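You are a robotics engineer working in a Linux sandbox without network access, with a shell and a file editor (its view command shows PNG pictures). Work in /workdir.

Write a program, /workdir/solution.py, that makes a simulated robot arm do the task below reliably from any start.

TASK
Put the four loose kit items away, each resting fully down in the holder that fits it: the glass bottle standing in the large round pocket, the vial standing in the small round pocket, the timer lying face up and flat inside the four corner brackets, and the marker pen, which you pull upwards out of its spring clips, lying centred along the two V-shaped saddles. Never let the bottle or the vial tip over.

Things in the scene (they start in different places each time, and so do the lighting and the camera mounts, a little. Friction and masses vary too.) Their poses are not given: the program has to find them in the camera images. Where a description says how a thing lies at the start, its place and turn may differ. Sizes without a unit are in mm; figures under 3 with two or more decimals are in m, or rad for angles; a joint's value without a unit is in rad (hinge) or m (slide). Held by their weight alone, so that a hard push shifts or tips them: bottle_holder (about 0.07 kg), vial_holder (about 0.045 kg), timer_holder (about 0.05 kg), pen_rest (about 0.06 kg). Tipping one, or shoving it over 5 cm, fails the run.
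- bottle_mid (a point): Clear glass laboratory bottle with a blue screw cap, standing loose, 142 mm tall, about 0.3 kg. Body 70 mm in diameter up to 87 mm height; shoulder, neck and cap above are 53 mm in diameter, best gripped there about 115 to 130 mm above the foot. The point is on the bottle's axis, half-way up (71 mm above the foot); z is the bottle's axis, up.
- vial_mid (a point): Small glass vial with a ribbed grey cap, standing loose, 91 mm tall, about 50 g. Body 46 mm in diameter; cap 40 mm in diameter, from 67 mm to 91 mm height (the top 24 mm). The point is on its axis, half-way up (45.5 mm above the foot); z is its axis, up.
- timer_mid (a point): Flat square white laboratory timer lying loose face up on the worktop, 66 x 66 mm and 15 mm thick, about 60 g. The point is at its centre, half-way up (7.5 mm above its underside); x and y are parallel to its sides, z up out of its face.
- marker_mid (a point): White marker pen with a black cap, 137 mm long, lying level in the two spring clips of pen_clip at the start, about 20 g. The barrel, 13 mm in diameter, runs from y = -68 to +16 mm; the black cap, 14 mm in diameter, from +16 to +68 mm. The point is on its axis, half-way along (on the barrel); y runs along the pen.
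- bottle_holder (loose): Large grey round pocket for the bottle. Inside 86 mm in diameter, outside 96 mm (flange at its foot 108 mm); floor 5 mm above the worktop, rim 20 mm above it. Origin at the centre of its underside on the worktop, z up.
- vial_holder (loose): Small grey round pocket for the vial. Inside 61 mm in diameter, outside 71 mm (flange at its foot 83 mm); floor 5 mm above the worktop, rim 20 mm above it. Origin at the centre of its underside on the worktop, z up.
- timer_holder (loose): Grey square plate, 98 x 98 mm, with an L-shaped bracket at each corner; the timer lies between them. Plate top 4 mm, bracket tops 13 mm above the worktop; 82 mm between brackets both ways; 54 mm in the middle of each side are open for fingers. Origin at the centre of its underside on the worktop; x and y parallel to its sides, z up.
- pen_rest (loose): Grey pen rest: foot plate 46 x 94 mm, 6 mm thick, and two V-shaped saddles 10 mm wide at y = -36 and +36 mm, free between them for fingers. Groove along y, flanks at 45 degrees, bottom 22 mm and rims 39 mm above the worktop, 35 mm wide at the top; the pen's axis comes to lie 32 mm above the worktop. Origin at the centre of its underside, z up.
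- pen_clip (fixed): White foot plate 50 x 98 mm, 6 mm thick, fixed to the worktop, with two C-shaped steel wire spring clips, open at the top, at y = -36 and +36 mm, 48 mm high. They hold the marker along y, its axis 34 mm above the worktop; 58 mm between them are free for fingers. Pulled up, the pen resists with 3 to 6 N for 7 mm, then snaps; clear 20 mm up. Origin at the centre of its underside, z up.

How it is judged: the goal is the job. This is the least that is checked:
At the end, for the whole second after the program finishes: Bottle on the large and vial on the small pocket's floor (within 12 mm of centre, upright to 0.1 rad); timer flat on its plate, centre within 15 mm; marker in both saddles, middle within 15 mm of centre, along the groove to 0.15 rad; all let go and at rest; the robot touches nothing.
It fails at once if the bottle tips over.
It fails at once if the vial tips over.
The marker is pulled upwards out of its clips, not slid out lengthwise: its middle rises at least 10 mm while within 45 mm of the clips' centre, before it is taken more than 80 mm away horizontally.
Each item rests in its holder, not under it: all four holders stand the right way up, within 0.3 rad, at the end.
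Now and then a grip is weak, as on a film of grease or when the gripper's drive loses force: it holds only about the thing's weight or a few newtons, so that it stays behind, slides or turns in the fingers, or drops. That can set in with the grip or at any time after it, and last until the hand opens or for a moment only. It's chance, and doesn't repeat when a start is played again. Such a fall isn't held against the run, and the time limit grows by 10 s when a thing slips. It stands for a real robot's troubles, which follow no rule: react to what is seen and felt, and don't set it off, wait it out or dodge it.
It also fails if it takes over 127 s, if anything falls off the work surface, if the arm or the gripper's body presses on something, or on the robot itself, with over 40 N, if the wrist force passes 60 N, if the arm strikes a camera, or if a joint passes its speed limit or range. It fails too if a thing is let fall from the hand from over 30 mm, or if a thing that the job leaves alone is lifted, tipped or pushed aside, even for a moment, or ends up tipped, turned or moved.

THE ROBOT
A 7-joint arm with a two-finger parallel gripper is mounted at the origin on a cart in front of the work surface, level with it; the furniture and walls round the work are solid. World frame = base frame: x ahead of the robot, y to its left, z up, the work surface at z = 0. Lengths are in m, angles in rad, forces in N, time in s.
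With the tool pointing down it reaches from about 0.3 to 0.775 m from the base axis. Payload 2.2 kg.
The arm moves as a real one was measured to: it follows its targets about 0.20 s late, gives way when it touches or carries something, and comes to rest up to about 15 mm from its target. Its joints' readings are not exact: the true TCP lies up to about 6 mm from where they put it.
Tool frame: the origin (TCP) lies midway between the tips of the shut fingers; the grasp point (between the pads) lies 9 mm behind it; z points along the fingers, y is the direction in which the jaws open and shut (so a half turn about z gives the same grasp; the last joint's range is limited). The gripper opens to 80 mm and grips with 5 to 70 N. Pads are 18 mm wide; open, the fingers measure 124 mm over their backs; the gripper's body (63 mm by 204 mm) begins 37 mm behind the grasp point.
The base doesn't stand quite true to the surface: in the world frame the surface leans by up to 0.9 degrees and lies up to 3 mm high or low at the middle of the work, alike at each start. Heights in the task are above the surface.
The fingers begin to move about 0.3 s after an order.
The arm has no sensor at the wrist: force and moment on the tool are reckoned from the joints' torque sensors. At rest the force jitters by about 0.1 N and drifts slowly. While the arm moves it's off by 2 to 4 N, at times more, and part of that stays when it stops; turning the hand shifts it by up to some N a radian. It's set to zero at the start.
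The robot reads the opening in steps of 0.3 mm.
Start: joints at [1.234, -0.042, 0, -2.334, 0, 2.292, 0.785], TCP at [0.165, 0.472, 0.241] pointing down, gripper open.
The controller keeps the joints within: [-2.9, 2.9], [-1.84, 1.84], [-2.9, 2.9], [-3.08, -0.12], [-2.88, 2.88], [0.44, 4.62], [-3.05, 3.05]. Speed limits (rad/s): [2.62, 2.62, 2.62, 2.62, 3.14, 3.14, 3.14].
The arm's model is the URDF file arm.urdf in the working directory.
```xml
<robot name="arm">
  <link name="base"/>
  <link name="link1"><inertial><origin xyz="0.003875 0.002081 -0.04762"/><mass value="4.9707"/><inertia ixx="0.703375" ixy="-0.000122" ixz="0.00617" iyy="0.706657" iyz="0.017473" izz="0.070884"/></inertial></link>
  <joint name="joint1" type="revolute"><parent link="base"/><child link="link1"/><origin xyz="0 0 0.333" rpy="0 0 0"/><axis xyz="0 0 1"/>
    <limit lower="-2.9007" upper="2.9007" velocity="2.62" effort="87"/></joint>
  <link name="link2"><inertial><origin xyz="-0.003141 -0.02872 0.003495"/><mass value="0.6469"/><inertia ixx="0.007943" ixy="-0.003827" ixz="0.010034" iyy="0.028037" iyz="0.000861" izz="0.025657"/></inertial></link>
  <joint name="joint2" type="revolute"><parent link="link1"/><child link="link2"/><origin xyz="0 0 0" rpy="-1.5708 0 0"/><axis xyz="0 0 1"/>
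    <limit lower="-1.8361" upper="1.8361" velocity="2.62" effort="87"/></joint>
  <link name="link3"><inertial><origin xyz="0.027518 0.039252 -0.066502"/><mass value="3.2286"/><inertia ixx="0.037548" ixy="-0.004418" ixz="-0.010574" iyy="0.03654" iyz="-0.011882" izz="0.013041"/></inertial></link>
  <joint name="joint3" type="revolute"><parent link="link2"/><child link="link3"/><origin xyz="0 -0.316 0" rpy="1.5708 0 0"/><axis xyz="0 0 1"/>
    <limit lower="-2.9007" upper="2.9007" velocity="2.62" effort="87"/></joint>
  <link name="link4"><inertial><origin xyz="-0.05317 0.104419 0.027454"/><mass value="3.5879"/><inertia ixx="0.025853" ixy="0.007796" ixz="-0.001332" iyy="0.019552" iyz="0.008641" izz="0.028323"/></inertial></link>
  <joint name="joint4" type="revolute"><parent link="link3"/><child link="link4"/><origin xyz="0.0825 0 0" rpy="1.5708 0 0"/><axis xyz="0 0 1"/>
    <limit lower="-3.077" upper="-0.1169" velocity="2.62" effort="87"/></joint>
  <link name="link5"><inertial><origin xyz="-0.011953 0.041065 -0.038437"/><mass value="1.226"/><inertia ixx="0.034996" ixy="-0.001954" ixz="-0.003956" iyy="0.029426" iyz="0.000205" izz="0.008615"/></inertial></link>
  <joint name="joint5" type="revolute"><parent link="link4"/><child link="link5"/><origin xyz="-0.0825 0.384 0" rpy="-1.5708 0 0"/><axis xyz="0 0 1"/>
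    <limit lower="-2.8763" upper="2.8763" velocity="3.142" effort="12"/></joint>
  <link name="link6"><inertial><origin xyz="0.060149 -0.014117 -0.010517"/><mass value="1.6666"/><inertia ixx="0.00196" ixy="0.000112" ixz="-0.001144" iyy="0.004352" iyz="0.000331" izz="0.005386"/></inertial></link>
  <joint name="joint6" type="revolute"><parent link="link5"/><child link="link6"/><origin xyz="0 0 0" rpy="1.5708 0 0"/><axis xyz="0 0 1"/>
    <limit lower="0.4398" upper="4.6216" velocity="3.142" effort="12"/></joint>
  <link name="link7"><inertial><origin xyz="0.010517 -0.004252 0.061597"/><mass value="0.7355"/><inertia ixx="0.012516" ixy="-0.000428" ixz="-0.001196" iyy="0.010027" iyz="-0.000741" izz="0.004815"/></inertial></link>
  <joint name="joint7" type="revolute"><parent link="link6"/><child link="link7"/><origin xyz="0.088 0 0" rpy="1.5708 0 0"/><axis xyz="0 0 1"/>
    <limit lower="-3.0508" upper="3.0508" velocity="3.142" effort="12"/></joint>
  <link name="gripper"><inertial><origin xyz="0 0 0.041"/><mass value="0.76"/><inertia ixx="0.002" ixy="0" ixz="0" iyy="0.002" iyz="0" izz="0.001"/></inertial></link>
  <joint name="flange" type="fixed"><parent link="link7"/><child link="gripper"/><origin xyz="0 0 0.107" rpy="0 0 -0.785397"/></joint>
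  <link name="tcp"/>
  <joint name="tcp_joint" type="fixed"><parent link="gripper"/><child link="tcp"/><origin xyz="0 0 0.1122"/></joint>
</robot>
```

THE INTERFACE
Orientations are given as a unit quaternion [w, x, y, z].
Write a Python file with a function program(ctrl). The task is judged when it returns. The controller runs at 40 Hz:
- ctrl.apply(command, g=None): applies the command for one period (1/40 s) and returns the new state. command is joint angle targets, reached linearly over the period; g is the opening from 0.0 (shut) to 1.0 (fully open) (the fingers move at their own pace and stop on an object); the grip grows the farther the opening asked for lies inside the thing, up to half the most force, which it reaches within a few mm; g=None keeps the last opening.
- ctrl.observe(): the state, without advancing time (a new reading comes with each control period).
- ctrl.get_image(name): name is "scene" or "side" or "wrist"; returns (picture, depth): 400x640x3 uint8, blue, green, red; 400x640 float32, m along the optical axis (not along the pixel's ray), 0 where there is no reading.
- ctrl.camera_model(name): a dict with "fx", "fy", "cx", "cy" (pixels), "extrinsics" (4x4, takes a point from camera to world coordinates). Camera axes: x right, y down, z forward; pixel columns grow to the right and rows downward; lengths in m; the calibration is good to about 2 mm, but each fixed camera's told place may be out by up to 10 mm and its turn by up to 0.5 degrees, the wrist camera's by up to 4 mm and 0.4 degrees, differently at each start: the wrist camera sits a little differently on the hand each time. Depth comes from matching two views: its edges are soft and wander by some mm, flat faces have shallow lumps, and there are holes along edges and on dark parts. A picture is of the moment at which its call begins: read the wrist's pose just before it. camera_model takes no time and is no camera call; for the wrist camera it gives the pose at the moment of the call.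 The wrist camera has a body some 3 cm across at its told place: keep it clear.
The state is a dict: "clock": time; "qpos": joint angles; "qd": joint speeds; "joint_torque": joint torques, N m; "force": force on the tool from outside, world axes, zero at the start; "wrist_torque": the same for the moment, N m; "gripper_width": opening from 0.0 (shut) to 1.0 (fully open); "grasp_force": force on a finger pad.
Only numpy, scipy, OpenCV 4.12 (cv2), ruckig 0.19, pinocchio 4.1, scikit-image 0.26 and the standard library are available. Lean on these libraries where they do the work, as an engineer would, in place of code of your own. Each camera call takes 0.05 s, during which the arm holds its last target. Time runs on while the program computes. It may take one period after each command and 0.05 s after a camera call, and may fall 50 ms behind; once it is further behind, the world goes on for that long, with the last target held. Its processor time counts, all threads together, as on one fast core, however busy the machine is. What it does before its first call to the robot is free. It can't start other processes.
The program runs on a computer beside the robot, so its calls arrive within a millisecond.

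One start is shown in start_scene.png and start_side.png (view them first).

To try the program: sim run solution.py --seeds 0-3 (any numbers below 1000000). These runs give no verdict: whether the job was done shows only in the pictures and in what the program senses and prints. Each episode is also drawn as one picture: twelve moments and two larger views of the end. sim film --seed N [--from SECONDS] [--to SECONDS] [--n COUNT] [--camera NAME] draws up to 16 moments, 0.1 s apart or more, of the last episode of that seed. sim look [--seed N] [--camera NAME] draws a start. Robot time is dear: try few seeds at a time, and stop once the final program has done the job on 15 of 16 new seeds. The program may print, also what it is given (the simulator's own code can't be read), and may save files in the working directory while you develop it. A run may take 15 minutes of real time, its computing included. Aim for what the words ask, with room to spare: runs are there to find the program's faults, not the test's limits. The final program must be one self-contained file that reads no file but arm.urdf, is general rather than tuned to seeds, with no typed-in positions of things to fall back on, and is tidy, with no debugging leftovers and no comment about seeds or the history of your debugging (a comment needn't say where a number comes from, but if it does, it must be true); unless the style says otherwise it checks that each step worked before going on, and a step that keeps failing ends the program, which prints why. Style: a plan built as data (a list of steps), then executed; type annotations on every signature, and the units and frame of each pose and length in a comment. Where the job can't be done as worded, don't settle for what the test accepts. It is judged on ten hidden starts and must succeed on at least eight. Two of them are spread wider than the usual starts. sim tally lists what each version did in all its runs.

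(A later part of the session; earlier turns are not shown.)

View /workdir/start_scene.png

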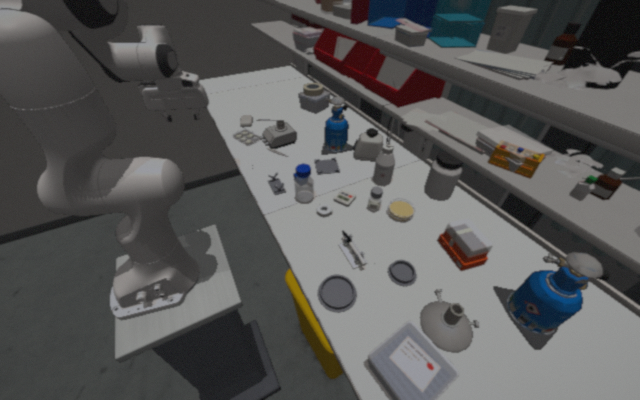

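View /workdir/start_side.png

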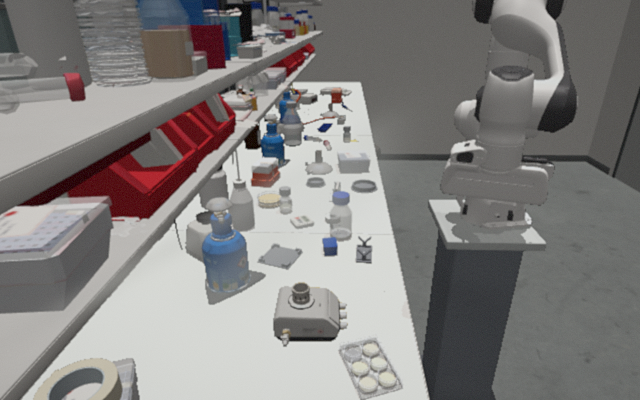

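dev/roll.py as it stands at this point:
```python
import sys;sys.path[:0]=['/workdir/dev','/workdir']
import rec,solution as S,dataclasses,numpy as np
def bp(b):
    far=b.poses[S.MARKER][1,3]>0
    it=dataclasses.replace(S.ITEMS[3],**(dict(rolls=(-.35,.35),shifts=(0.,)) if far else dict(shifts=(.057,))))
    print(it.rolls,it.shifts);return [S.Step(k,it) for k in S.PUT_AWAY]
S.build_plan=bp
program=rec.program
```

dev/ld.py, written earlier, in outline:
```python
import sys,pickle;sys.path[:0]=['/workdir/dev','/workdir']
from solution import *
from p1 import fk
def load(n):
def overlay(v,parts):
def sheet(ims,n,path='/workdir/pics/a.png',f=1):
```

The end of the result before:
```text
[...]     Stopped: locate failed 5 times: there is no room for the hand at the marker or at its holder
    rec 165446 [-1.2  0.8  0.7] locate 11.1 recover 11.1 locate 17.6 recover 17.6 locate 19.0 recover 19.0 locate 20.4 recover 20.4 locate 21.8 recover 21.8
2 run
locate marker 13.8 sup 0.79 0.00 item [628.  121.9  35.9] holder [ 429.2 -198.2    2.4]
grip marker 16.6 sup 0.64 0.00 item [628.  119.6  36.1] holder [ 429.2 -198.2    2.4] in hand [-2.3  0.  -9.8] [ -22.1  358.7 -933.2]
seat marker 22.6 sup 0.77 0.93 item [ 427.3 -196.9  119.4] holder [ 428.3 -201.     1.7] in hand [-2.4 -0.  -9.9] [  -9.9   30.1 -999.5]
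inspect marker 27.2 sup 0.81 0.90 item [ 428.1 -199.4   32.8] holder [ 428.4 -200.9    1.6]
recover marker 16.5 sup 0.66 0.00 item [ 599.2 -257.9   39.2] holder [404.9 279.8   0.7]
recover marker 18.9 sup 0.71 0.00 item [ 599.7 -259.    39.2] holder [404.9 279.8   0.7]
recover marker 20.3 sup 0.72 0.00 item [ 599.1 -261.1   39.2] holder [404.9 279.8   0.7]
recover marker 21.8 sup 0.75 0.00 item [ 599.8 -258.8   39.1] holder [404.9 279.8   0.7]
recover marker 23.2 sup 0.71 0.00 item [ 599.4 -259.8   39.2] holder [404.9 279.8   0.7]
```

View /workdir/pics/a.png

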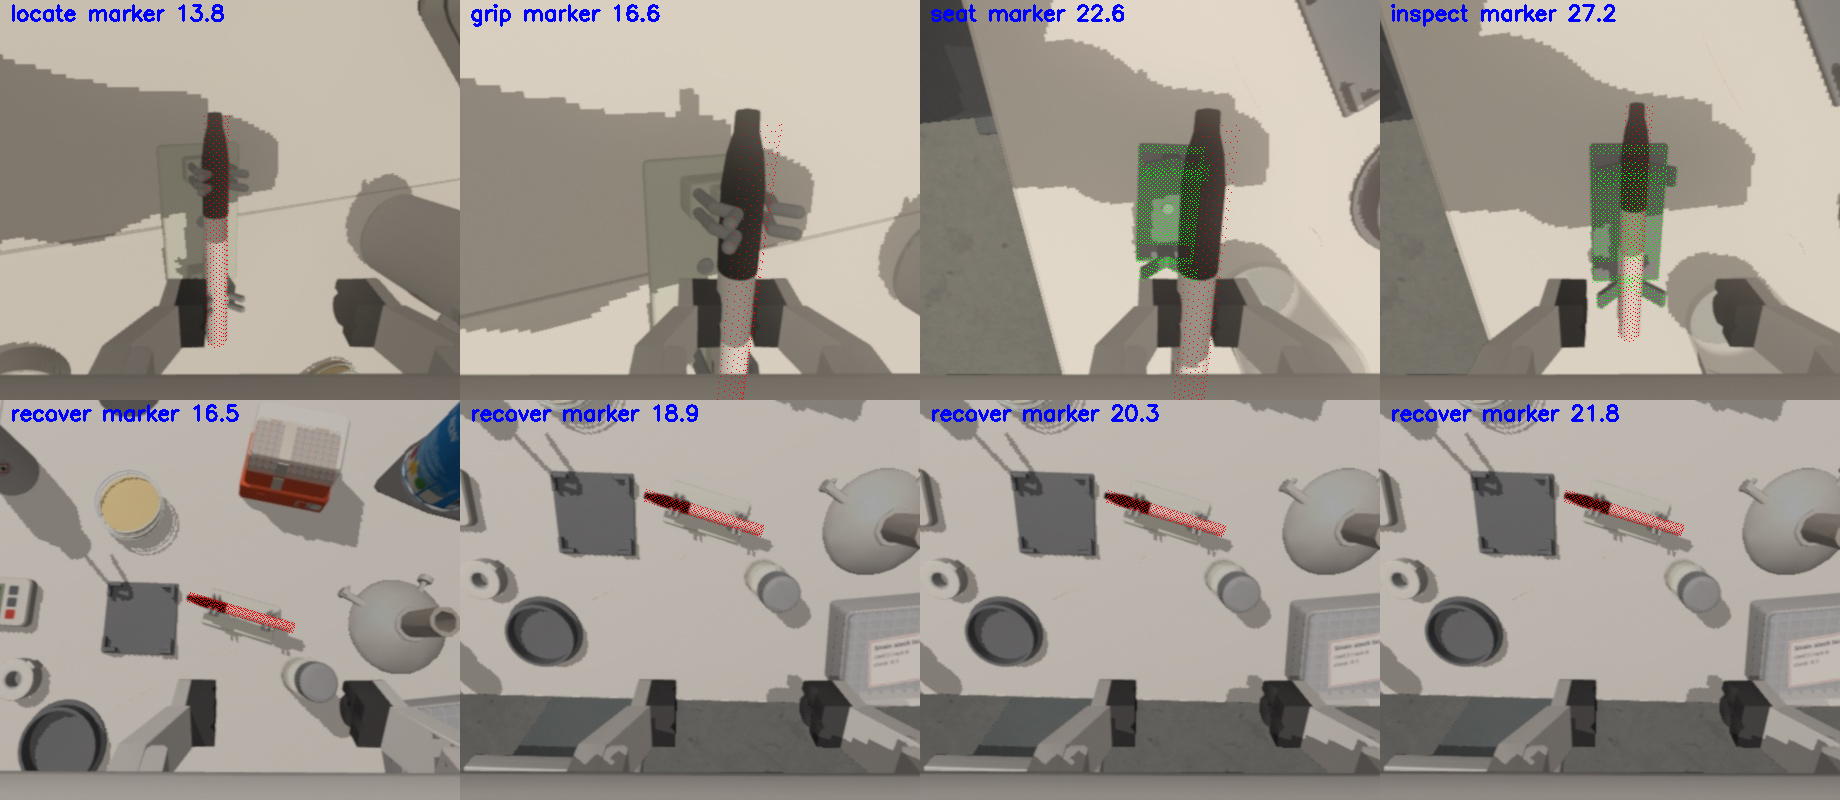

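```bash
cd /workdir; sed -i 's/far=b.poses.*/far=False/' dev/roll.py; sim run dev/roll.py --seeds 3 | grep -v drawn; python3 dev/ld.py 183864
```

View /workdir/pics/a.png

```text
seed 3: ran (26.68 s, 1.03 s of it while the program computed)
  peaks (forces smoothed over 0.04 s; joint_speed as a share of its limit): {'wrist_N': 5.78, 'joint_speed': 0.5}
  printed:
    (0.0, -0.35, 0.35) (0.057,)
     25.1 s: the marker is in its holder, 0.1 mm off centre, -0.9 mm high, 0.011 rad askew
    All four items are put away.
    rec 183864 [ 2.2  0.3 -1.2] locate 11.1 grip 13.6 lift 16.4 carry 17.5 seat 20.8 release 23.1 inspect 24.9
1 run
locate marker 13.5 sup 0.88 0.00 item [390.7 286.6  31.9] holder [622.1 144.5   4.5]
grip marker 16.4 sup 0.84 0.00 item [391.  286.5  31.7] holder [622.1 144.5   4.5] in hand [57.2 -0.  -9.5] [  -9.3   14.4 -999.9]
seat marker 20.9 sup 0.85 0.96 item [620.5 144.4  67. ] holder [620.7 141.9   2.4] in hand [56.6  0.  -9.2] [  -6.7   33.4 -999.4]
inspect marker 25.0 sup 0.89 0.91 item [619.1 141.6  33.6] holder [619.7 141.3   2.5]
```

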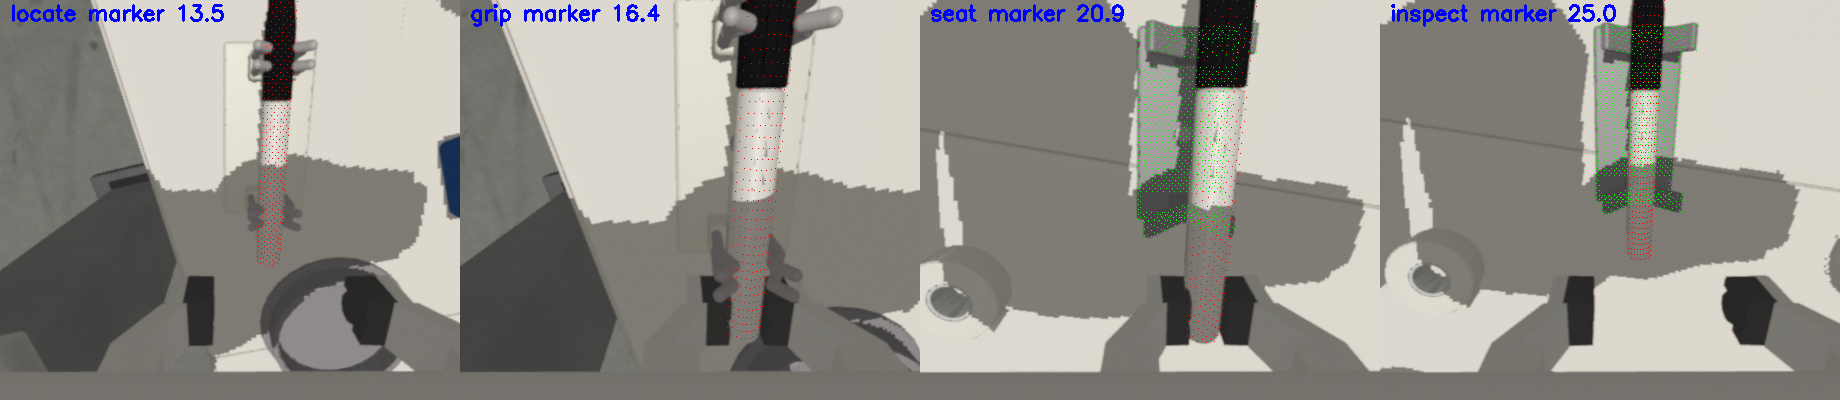

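```bash
cd /workdir; python3 - <<'E'
import ast,re
s=open('solution.py').read();t=ast.parse(s)
for n in ast.walk(t):
    if isinstance(n,ast.FunctionDef):
        a=n.args.args+([n.args.vararg] if n.args.vararg else [])
        if n.returns is None or any(x.annotation is None and x.arg!='self' for x in a):print('unannotated',n.name)
        if len(re.findall(r'\b'+n.name+r'\b',s))<2 and n.name!='program':print('unused',n.name)
    if isinstance(n,(ast.Import,ast.ImportFrom)):
        for x in n.names:
            m=x.asname or x.name
            if len(re.findall(r'\b'+m+r'\b',s))<2:print('unused import',m)
print(re.findall(r'.*(?:seed|debug).*',s,re.I), max(map(len,s.splitlines())))
E
md5sum solution.py; sim run solution.py --seeds 200-207 | grep -v drawn
```

```text
unused import annotations
[] 120
836faf1009d67d7c846067adb80efd12  solution.py
seed 200: ran (64.23 s, 1.88 s of it while the program computed)
  peaks (forces smoothed over 0.04 s; joint_speed as a share of its limit): {'wrist_N': 7.15, 'joint_speed': 0.45}
  printed:
     23.5 s: the timer is in its holder, 1.4 mm off centre, -0.1 mm high, 0.003 rad askew
     36.0 s: the vial is in its holder, 1.9 mm off centre, 0.6 mm high, 0.031 rad askew
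     47.4 s: the bottle is in its holder, 0.8 mm off centre, 1.4 mm high, 0.008 rad askew
     62.9 s: the marker is in its holder, 2.6 mm off centre, -0.8 mm high, 0.006 rad askew
    All four items are put away.
seed 201: ran (60.44 s, 2.39 s of it while the program computed)
  peaks (forces smoothed over 0.04 s; joint_speed as a share of its limit): {'wrist_N': 10.35, 'joint_speed': 0.54}
  printed:
     26.1 s: the timer is in its holder, 0.4 mm off centre, -0.2 mm high, 0.003 rad askew
     37.3 s: the bottle is in its holder, 1.0 mm off centre, 0.6 mm high, 0.003 rad askew
     47.0 s: the vial is in its holder, 0.9 mm off centre, 0.1 mm high, 0.027 rad askew
     59.1 s: the marker is in its holder, 1.0 mm off centre, -1.0 mm high, 0.007 rad askew
    All four items are put away.
seed 202: ran (65.67 s, 2.19 s of it while the program computed)
  peaks (forces smoothed over 0.04 s; joint_speed as a share of its limit): {'wrist_N': 8.74, 'joint_speed': 0.52}
  printed:
     26.8 s: the bottle is in its holder, 1.5 mm off centre, 0.8 mm high, 0.003 rad askew
     39.1 s: the marker is in its holder, 0.9 mm off centre, -1.0 mm high, 0.007 rad askew
     54.0 s: the vial is in its holder, 0.4 mm off centre, 0.1 mm high, 0.032 rad askew
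     64.3 s: the timer is in its holder, 0.3 mm off centre, -0.1 mm high, 0.004 rad askew
    All four items are put away.
seed 203: ran (70.68 s, 2.38 s of it while the program computed)
  peaks (forces smoothed over 0.04 s; joint_speed as a share of its limit): {'wrist_N': 11.26, 'joint_speed': 0.53}
  printed:
     23.0 s: the vial is in its holder, 1.4 mm off centre, -0.0 mm high, 0.027 rad askew
     27.9 s: lift failed: the bottle slips as it is lifted
     43.3 s: the bottle is in its holder, 0.7 mm off centre, 0.5 mm high, 0.007 rad askew
     55.6 s: the marker is in its holder, 1.7 mm off centre, -1.1 mm high, 0.006 rad askew
     59.4 s: lift failed: the timer slips as it is lifted
     69.3 s: the timer is in its holder, 0.6 mm off centre, -0.2 mm high, 0.002 rad askew
    All four items are put away.
seed 204: ran (61.57 s, 2.27 s of it while the program computed)
  peaks (forces smoothed over 0.04 s; joint_speed as a share of its limit): {'wrist_N': 7.09, 'joint_speed': 0.51}
  printed:
     27.2 s: the vial is in its holder, 1.9 mm off centre, 0.1 mm high, 0.021 rad askew
     36.9 s: the bottle is in its holder, 1.1 mm off centre, 0.8 mm high, 0.004 rad askew
     47.1 s: the timer is in its holder, 0.8 mm off centre, -0.1 mm high, 0.003 rad askew
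     60.2 s: the marker is in its holder, 0.8 mm off centre, -0.9 mm high, 0.007 rad askew
    All four items are put away.
seed 205: ran (80.35 s, 2.67 s of it while the program computed)
  peaks (forces smoothed over 0.04 s; joint_speed as a share of its limit): {'wrist_N': 8.12, 'joint_speed': 0.52}
  printed:
     16.6 s: lift failed: the timer slips as it is lifted
     24.0 s: carry failed: the timer slips on the way
     35.9 s: the timer is in its holder, 1.0 mm off centre, -0.2 mm high, 0.002 rad askew
     48.7 s: the bottle is in its holder, 1.1 mm off centre, 0.7 mm high, 0.003 rad askew
     64.1 s: the vial is in its holder, 0.4 mm off centre, 0.1 mm high, 0.032 rad askew
     79.0 s: the marker is in its holder, 1.8 mm off centre, -0.9 mm high, 0.007 rad askew
    All four items are put away.
seed 206: ran (65.88 s, 2.2 s of it while the program computed)
  peaks (forces smoothed over 0.04 s; joint_speed as a share of its limit): {'wrist_N': 8.5, 'joint_speed': 0.54}
  printed:
     23.8 s: the timer is in its holder, 2.0 mm off centre, -0.1 mm high, 0.002 rad askew
     35.5 s: the bottle is in its holder, 0.9 mm off centre, 1.1 mm high, 0.001 rad askew
     48.6 s: the marker is in its holder, 2.1 mm off centre, -0.9 mm high, 0.011 rad askew
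     64.5 s: the vial is in its holder, 1.6 mm off centre, 0.4 mm high, 0.030 rad askew
    All four items are put away.
seed 207: ran (61.78 s, 2.35 s of it while the program computed)
  peaks (forces smoothed over 0.04 s; joint_speed as a share of its limit): {'wrist_N': 6.96, 'joint_speed': 0.51}
  printed:
     16.3 s: lift failed: the bottle slips as it is lifted
     26.6 s: the bottle is in its holder, 1.2 mm off centre, 1.0 mm high, 0.006 rad askew
     38.8 s: the marker is in its holder, 0.8 mm off centre, -0.8 mm high, 0.007 rad askew
     48.4 s: the timer is in its holder, 0.3 mm off centre, -0.1 mm high, 0.002 rad askew
     60.4 s: the vial is in its holder, 1.0 mm off centre, 0.3 mm high, 0.030 rad askew
    All four items are put away.
8 run
```

```bash
cd /workdir; sim run solution.py --seeds 208-215 | grep -v drawn; sim tally solution.py | tail -15; md5sum solution.py; python3 - <<'E'
import sys,glob;sys.path.insert(0,'dev')
from ld import *
ims=[cv2.imread(sorted(glob.glob(f'pics/film_*_{s}.png'))[-1])[675:,600:] for s in range(200,216)]
sheet([cv2.resize(i[130:390,130:420],None,fx=1.6,fy=1.6,interpolation=cv2.INTER_CUBIC) for i in ims],4)
E
```

View /workdir/pics/a.png

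```text
seed 208: ran (60.8 s, 2.48 s of it while the program computed)
  peaks (forces smoothed over 0.04 s; joint_speed as a share of its limit): {'wrist_N': 7.24, 'joint_speed': 0.52}
  printed:
     23.2 s: the bottle is in its holder, 0.9 mm off centre, 0.5 mm high, 0.005 rad askew
     38.1 s: the marker is in its holder, 2.3 mm off centre, -0.9 mm high, 0.007 rad askew
     49.4 s: the vial is in its holder, 0.7 mm off centre, 0.0 mm high, 0.032 rad askew
     59.4 s: the timer is in its holder, 2.3 mm off centre, -0.2 mm high, 0.002 rad askew
    All four items are put away.
seed 209: ran (75.17 s, 2.67 s of it while the program computed)
  peaks (forces smoothed over 0.04 s; joint_speed as a share of its limit): {'wrist_N': 9.49, 'joint_speed': 0.53}
  printed:
     23.2 s: the bottle is in its holder, 0.7 mm off centre, 0.2 mm high, 0.005 rad askew
     42.3 s: the marker is in its holder, 1.7 mm off centre, -1.1 mm high, 0.008 rad askew
     47.4 s: lift failed: the vial slips as it is lifted
     57.6 s: the vial is in its holder, 1.5 mm off centre, -0.3 mm high, 0.039 rad askew
     61.5 s: lift failed: the timer slips as it is lifted
     73.8 s: the timer is in its holder, 0.7 mm off centre, -0.2 mm high, 0.002 rad askew
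    All four items are put away.
seed 210: ran (63.71 s, 2.41 s of it while the program computed)
  peaks (forces smoothed over 0.04 s; joint_speed as a share of its limit): {'wrist_N': 10.79, 'joint_speed': 0.52}
  printed:
     23.7 s: the vial is in its holder, 0.8 mm off centre, 0.1 mm high, 0.026 rad askew
     37.4 s: the marker is in its holder, 0.2 mm off centre, -0.8 mm high, 0.013 rad askew
     50.3 s: the timer is in its holder, 2.3 mm off centre, -0.1 mm high, 0.001 rad askew
     62.3 s: the bottle is in its holder, 0.4 mm off centre, 0.7 mm high, 0.003 rad askew
    All four items are put away.
seed 211: ran (66.67 s, 2.74 s of it while the program computed)
  peaks (forces smoothed over 0.04 s; joint_speed as a share of its limit): {'wrist_N': 10.69, 'joint_speed': 0.52}
  printed:
     23.0 s: the vial is in its holder, 1.7 mm off centre, 0.0 mm high, 0.040 rad askew
     41.4 s: the marker is in its holder, 0.5 mm off centre, -1.0 mm high, 0.006 rad askew
     54.6 s: the timer is in its holder, 0.6 mm off centre, -0.2 mm high, 0.002 rad askew
     65.3 s: the bottle is in its holder, 0.8 mm off centre, 0.5 mm high, 0.005 rad askew
    All four items are put away.
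seed 212: ran (60.83 s, 2.43 s of it while the program computed)
  peaks (forces smoothed over 0.04 s; joint_speed as a share of its limit): {'wrist_N': 9.67, 'joint_speed': 0.54}
  printed:
     26.4 s: the vial is in its holder, 1.6 mm off centre, -0.2 mm high, 0.038 rad askew
     38.6 s: the marker is in its holder, 1.5 mm off centre, -1.2 mm high, 0.005 rad askew
     48.9 s: the timer is in its holder, 0.4 mm off centre, -0.2 mm high, 0.003 rad askew
     59.5 s: the bottle is in its holder, 1.2 mm off centre, 0.2 mm high, 0.003 rad askew
    All four items are put away.
seed 213: ran (58.71 s, 2.46 s of it while the program computed)
  peaks (forces smoothed over 0.04 s; joint_speed as a share of its limit): {'wrist_N': 10.56, 'joint_speed': 0.45}
  printed:
     23.3 s: the bottle is in its holder, 1.0 mm off centre, -0.2 mm high, 0.002 rad askew
     33.0 s: the vial is in its holder, 2.5 mm off centre, -0.4 mm high, 0.019 rad askew
     45.5 s: the timer is in its holder, 0.6 mm off centre, -0.3 mm high, 0.002 rad askew
     57.3 s: the marker is in its holder, 0.1 mm off centre, -1.1 mm high, 0.008 rad askew
    All four items are put away.
seed 214: ran (64.38 s, 2.16 s of it while the program computed)
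  peaks (forces smoothed over 0.04 s; joint_speed as a share of its limit): {'wrist_N': 10.29, 'joint_speed': 0.52}
  printed:
     26.1 s: the marker is in its holder, 1.7 mm off centre, -0.9 mm high, 0.008 rad askew
     39.1 s: the bottle is in its holder, 0.6 mm off centre, 0.7 mm high, 0.004 rad askew
     49.0 s: the timer is in its holder, 0.9 mm off centre, -0.2 mm high, 0.003 rad askew
     63.0 s: the vial is in its holder, 2.3 mm off centre, 0.0 mm high, 0.028 rad askew
    All four items are put away.
seed 215: ran (76.43 s, 2.95 s of it while the program computed)
  peaks (forces smoothed over 0.04 s; joint_speed as a share of its limit): {'wrist_N': 10.75, 'joint_speed': 0.52}
  printed:
     23.9 s: the bottle is in its holder, 1.5 mm off centre, -0.1 mm high, 0.002 rad askew
     34.2 s: the timer is in its holder, 2.4 mm off centre, -0.3 mm high, 0.001 rad askew
     46.5 s: the marker is in its holder, 0.8 mm off centre, -1.1 mm high, 0.007 rad askew
     50.6 s: lift failed: the vial slips as it is lifted
     56.7 s: lift failed: the vial slips as it is lifted
     63.0 s: lift failed: the vial slips as it is lifted
     75.0 s: the vial is in its holder, 0.5 mm off centre, -0.4 mm high, 0.031 rad askew
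    All four items are put away.
8 run
version 1, dev/p0.py: 1 runs, on seeds 1; peak wrist force 0 N, highest fall 0 mm
version 2, dev/p1.py: 3 runs, on seeds 1-3; peak wrist force 1 N, highest fall 0 mm
version 3, dev/rec.py: 1 runs, on seeds 1; peak wrist force 12 N, highest fall 0 mm
version 4, dev/rec.py: 9 runs, on seeds 1-9; peak wrist force 13 N, highest fall 0 mm
version 5, dev/fault.py: 10 runs, on seeds 10-16; peak wrist force 13 N, highest fall 662 mm
version 6, solution.py: 16 runs, on seeds 100-115; peak wrist force 12 N, highest fall 0 mm
version 7, dev/short.py: 1 runs, on seeds 109; peak wrist force 9 N, highest fall 0 mm
version 8, solution.py: 2 runs, on seeds 109,111; peak wrist force 7 N, highest fall 0 mm
version 9, dev/roll.py: 2 runs, on seeds 1,11; peak wrist force 8 N, highest fall 0 mm
version 10, dev/roll.py: 1 runs, on seeds 3; peak wrist force 6 N, highest fall 0 mm
version 11, solution.py as it stands: 16 runs, on seeds 200-215; peak wrist force 11 N, highest fall 2 mm
836faf1009d67d7c846067adb80efd12  solution.py
```

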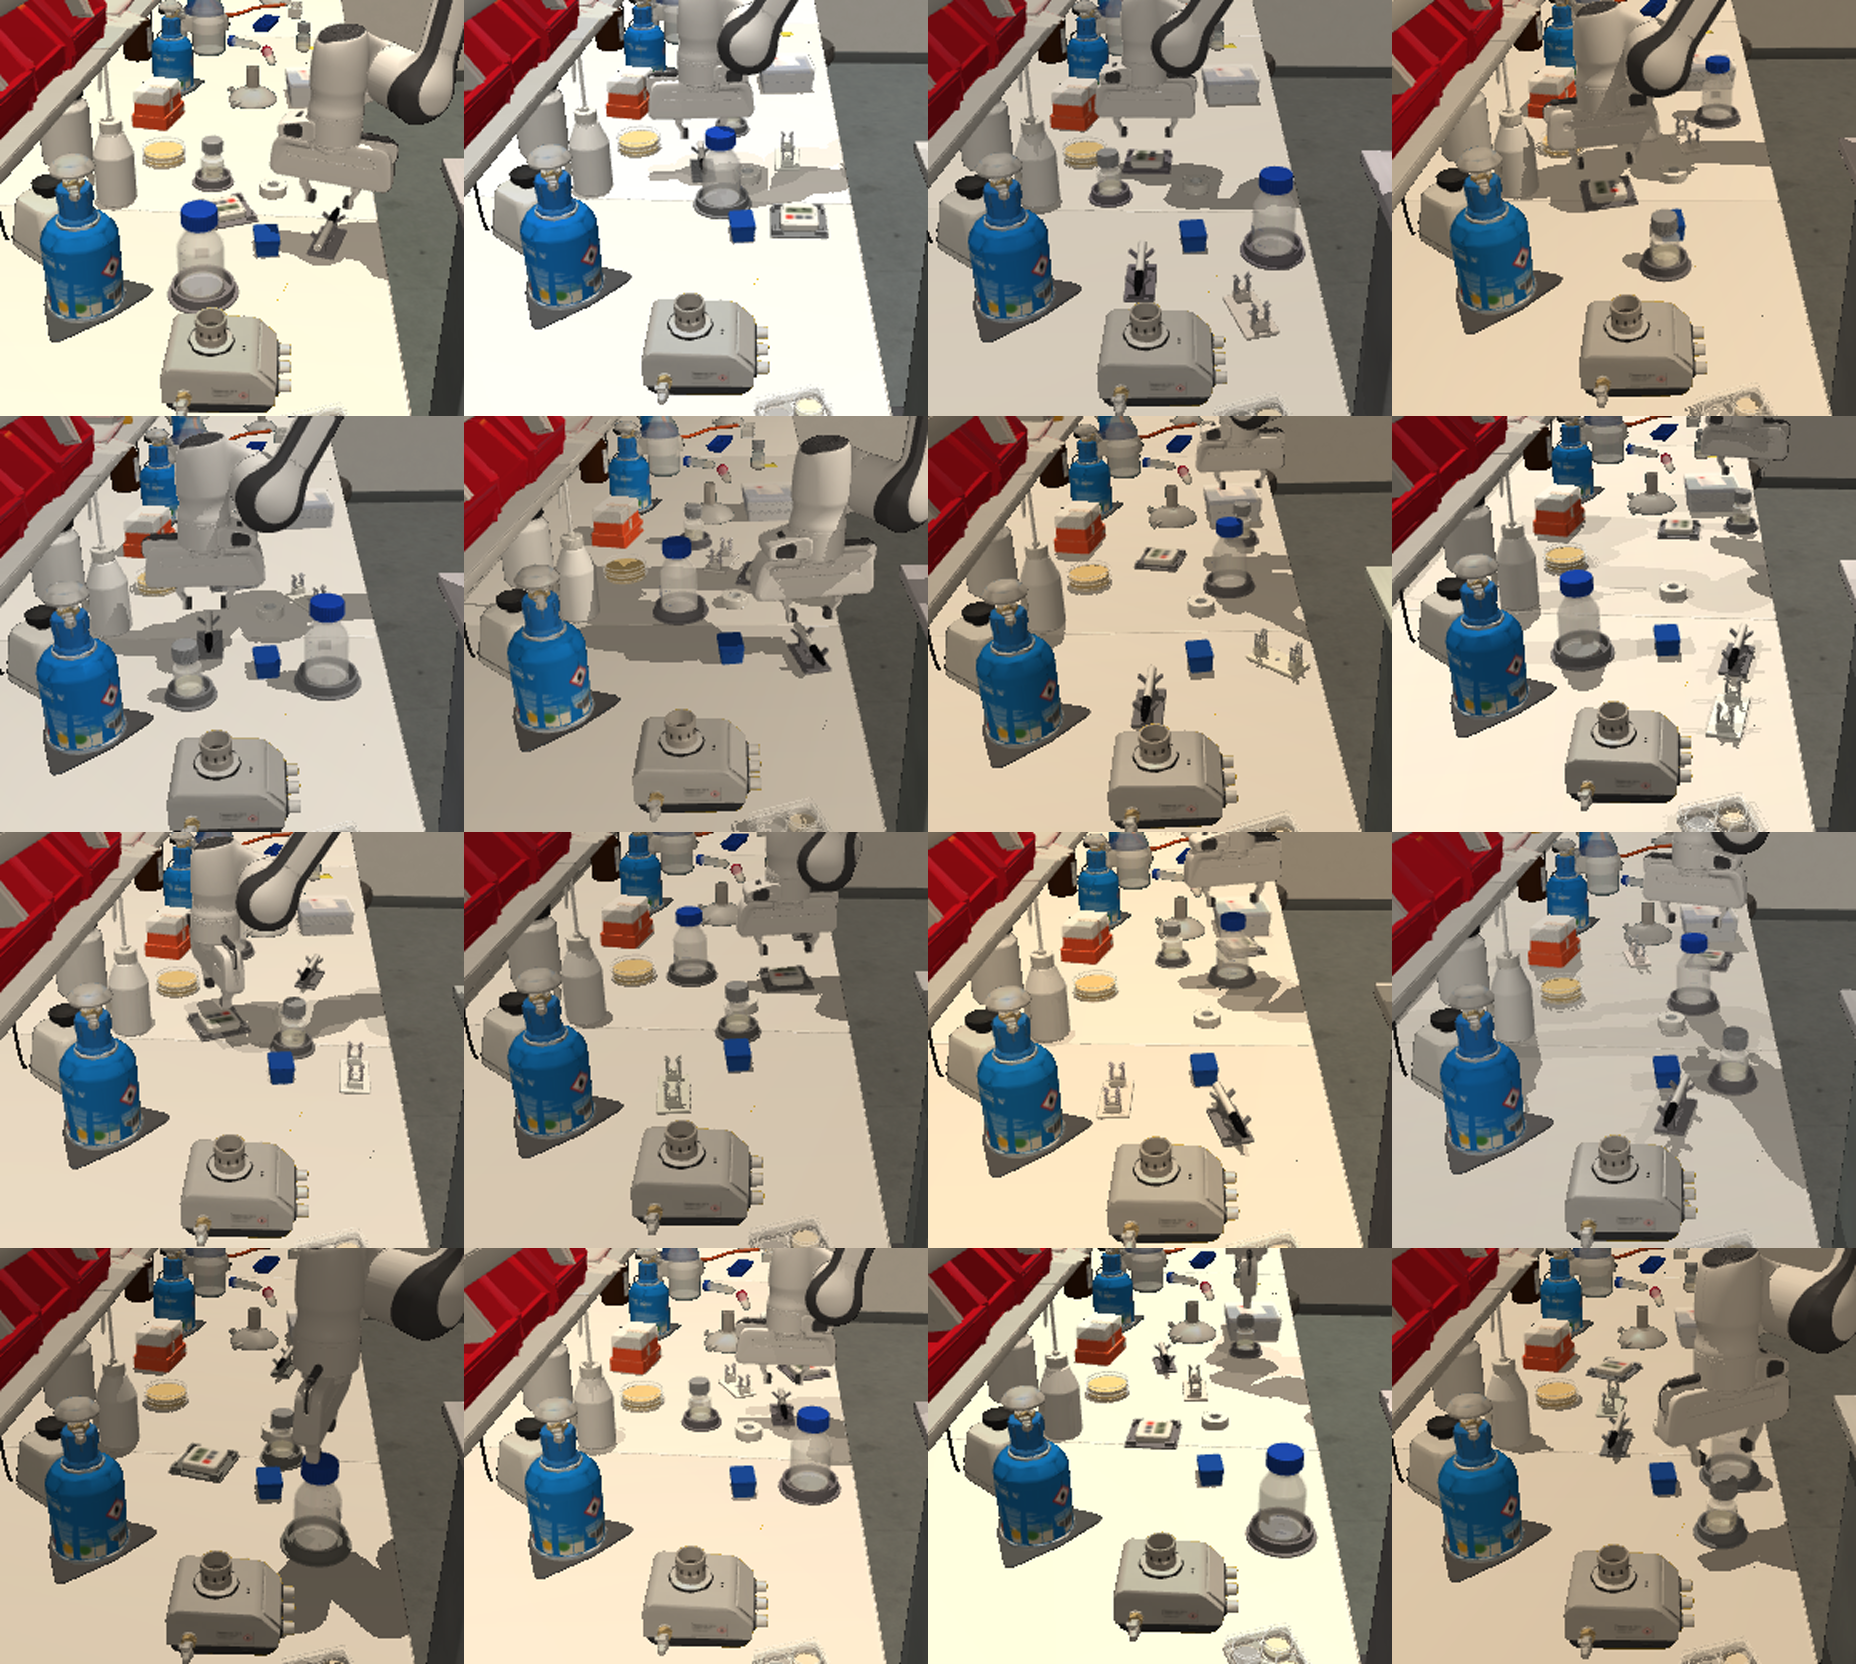

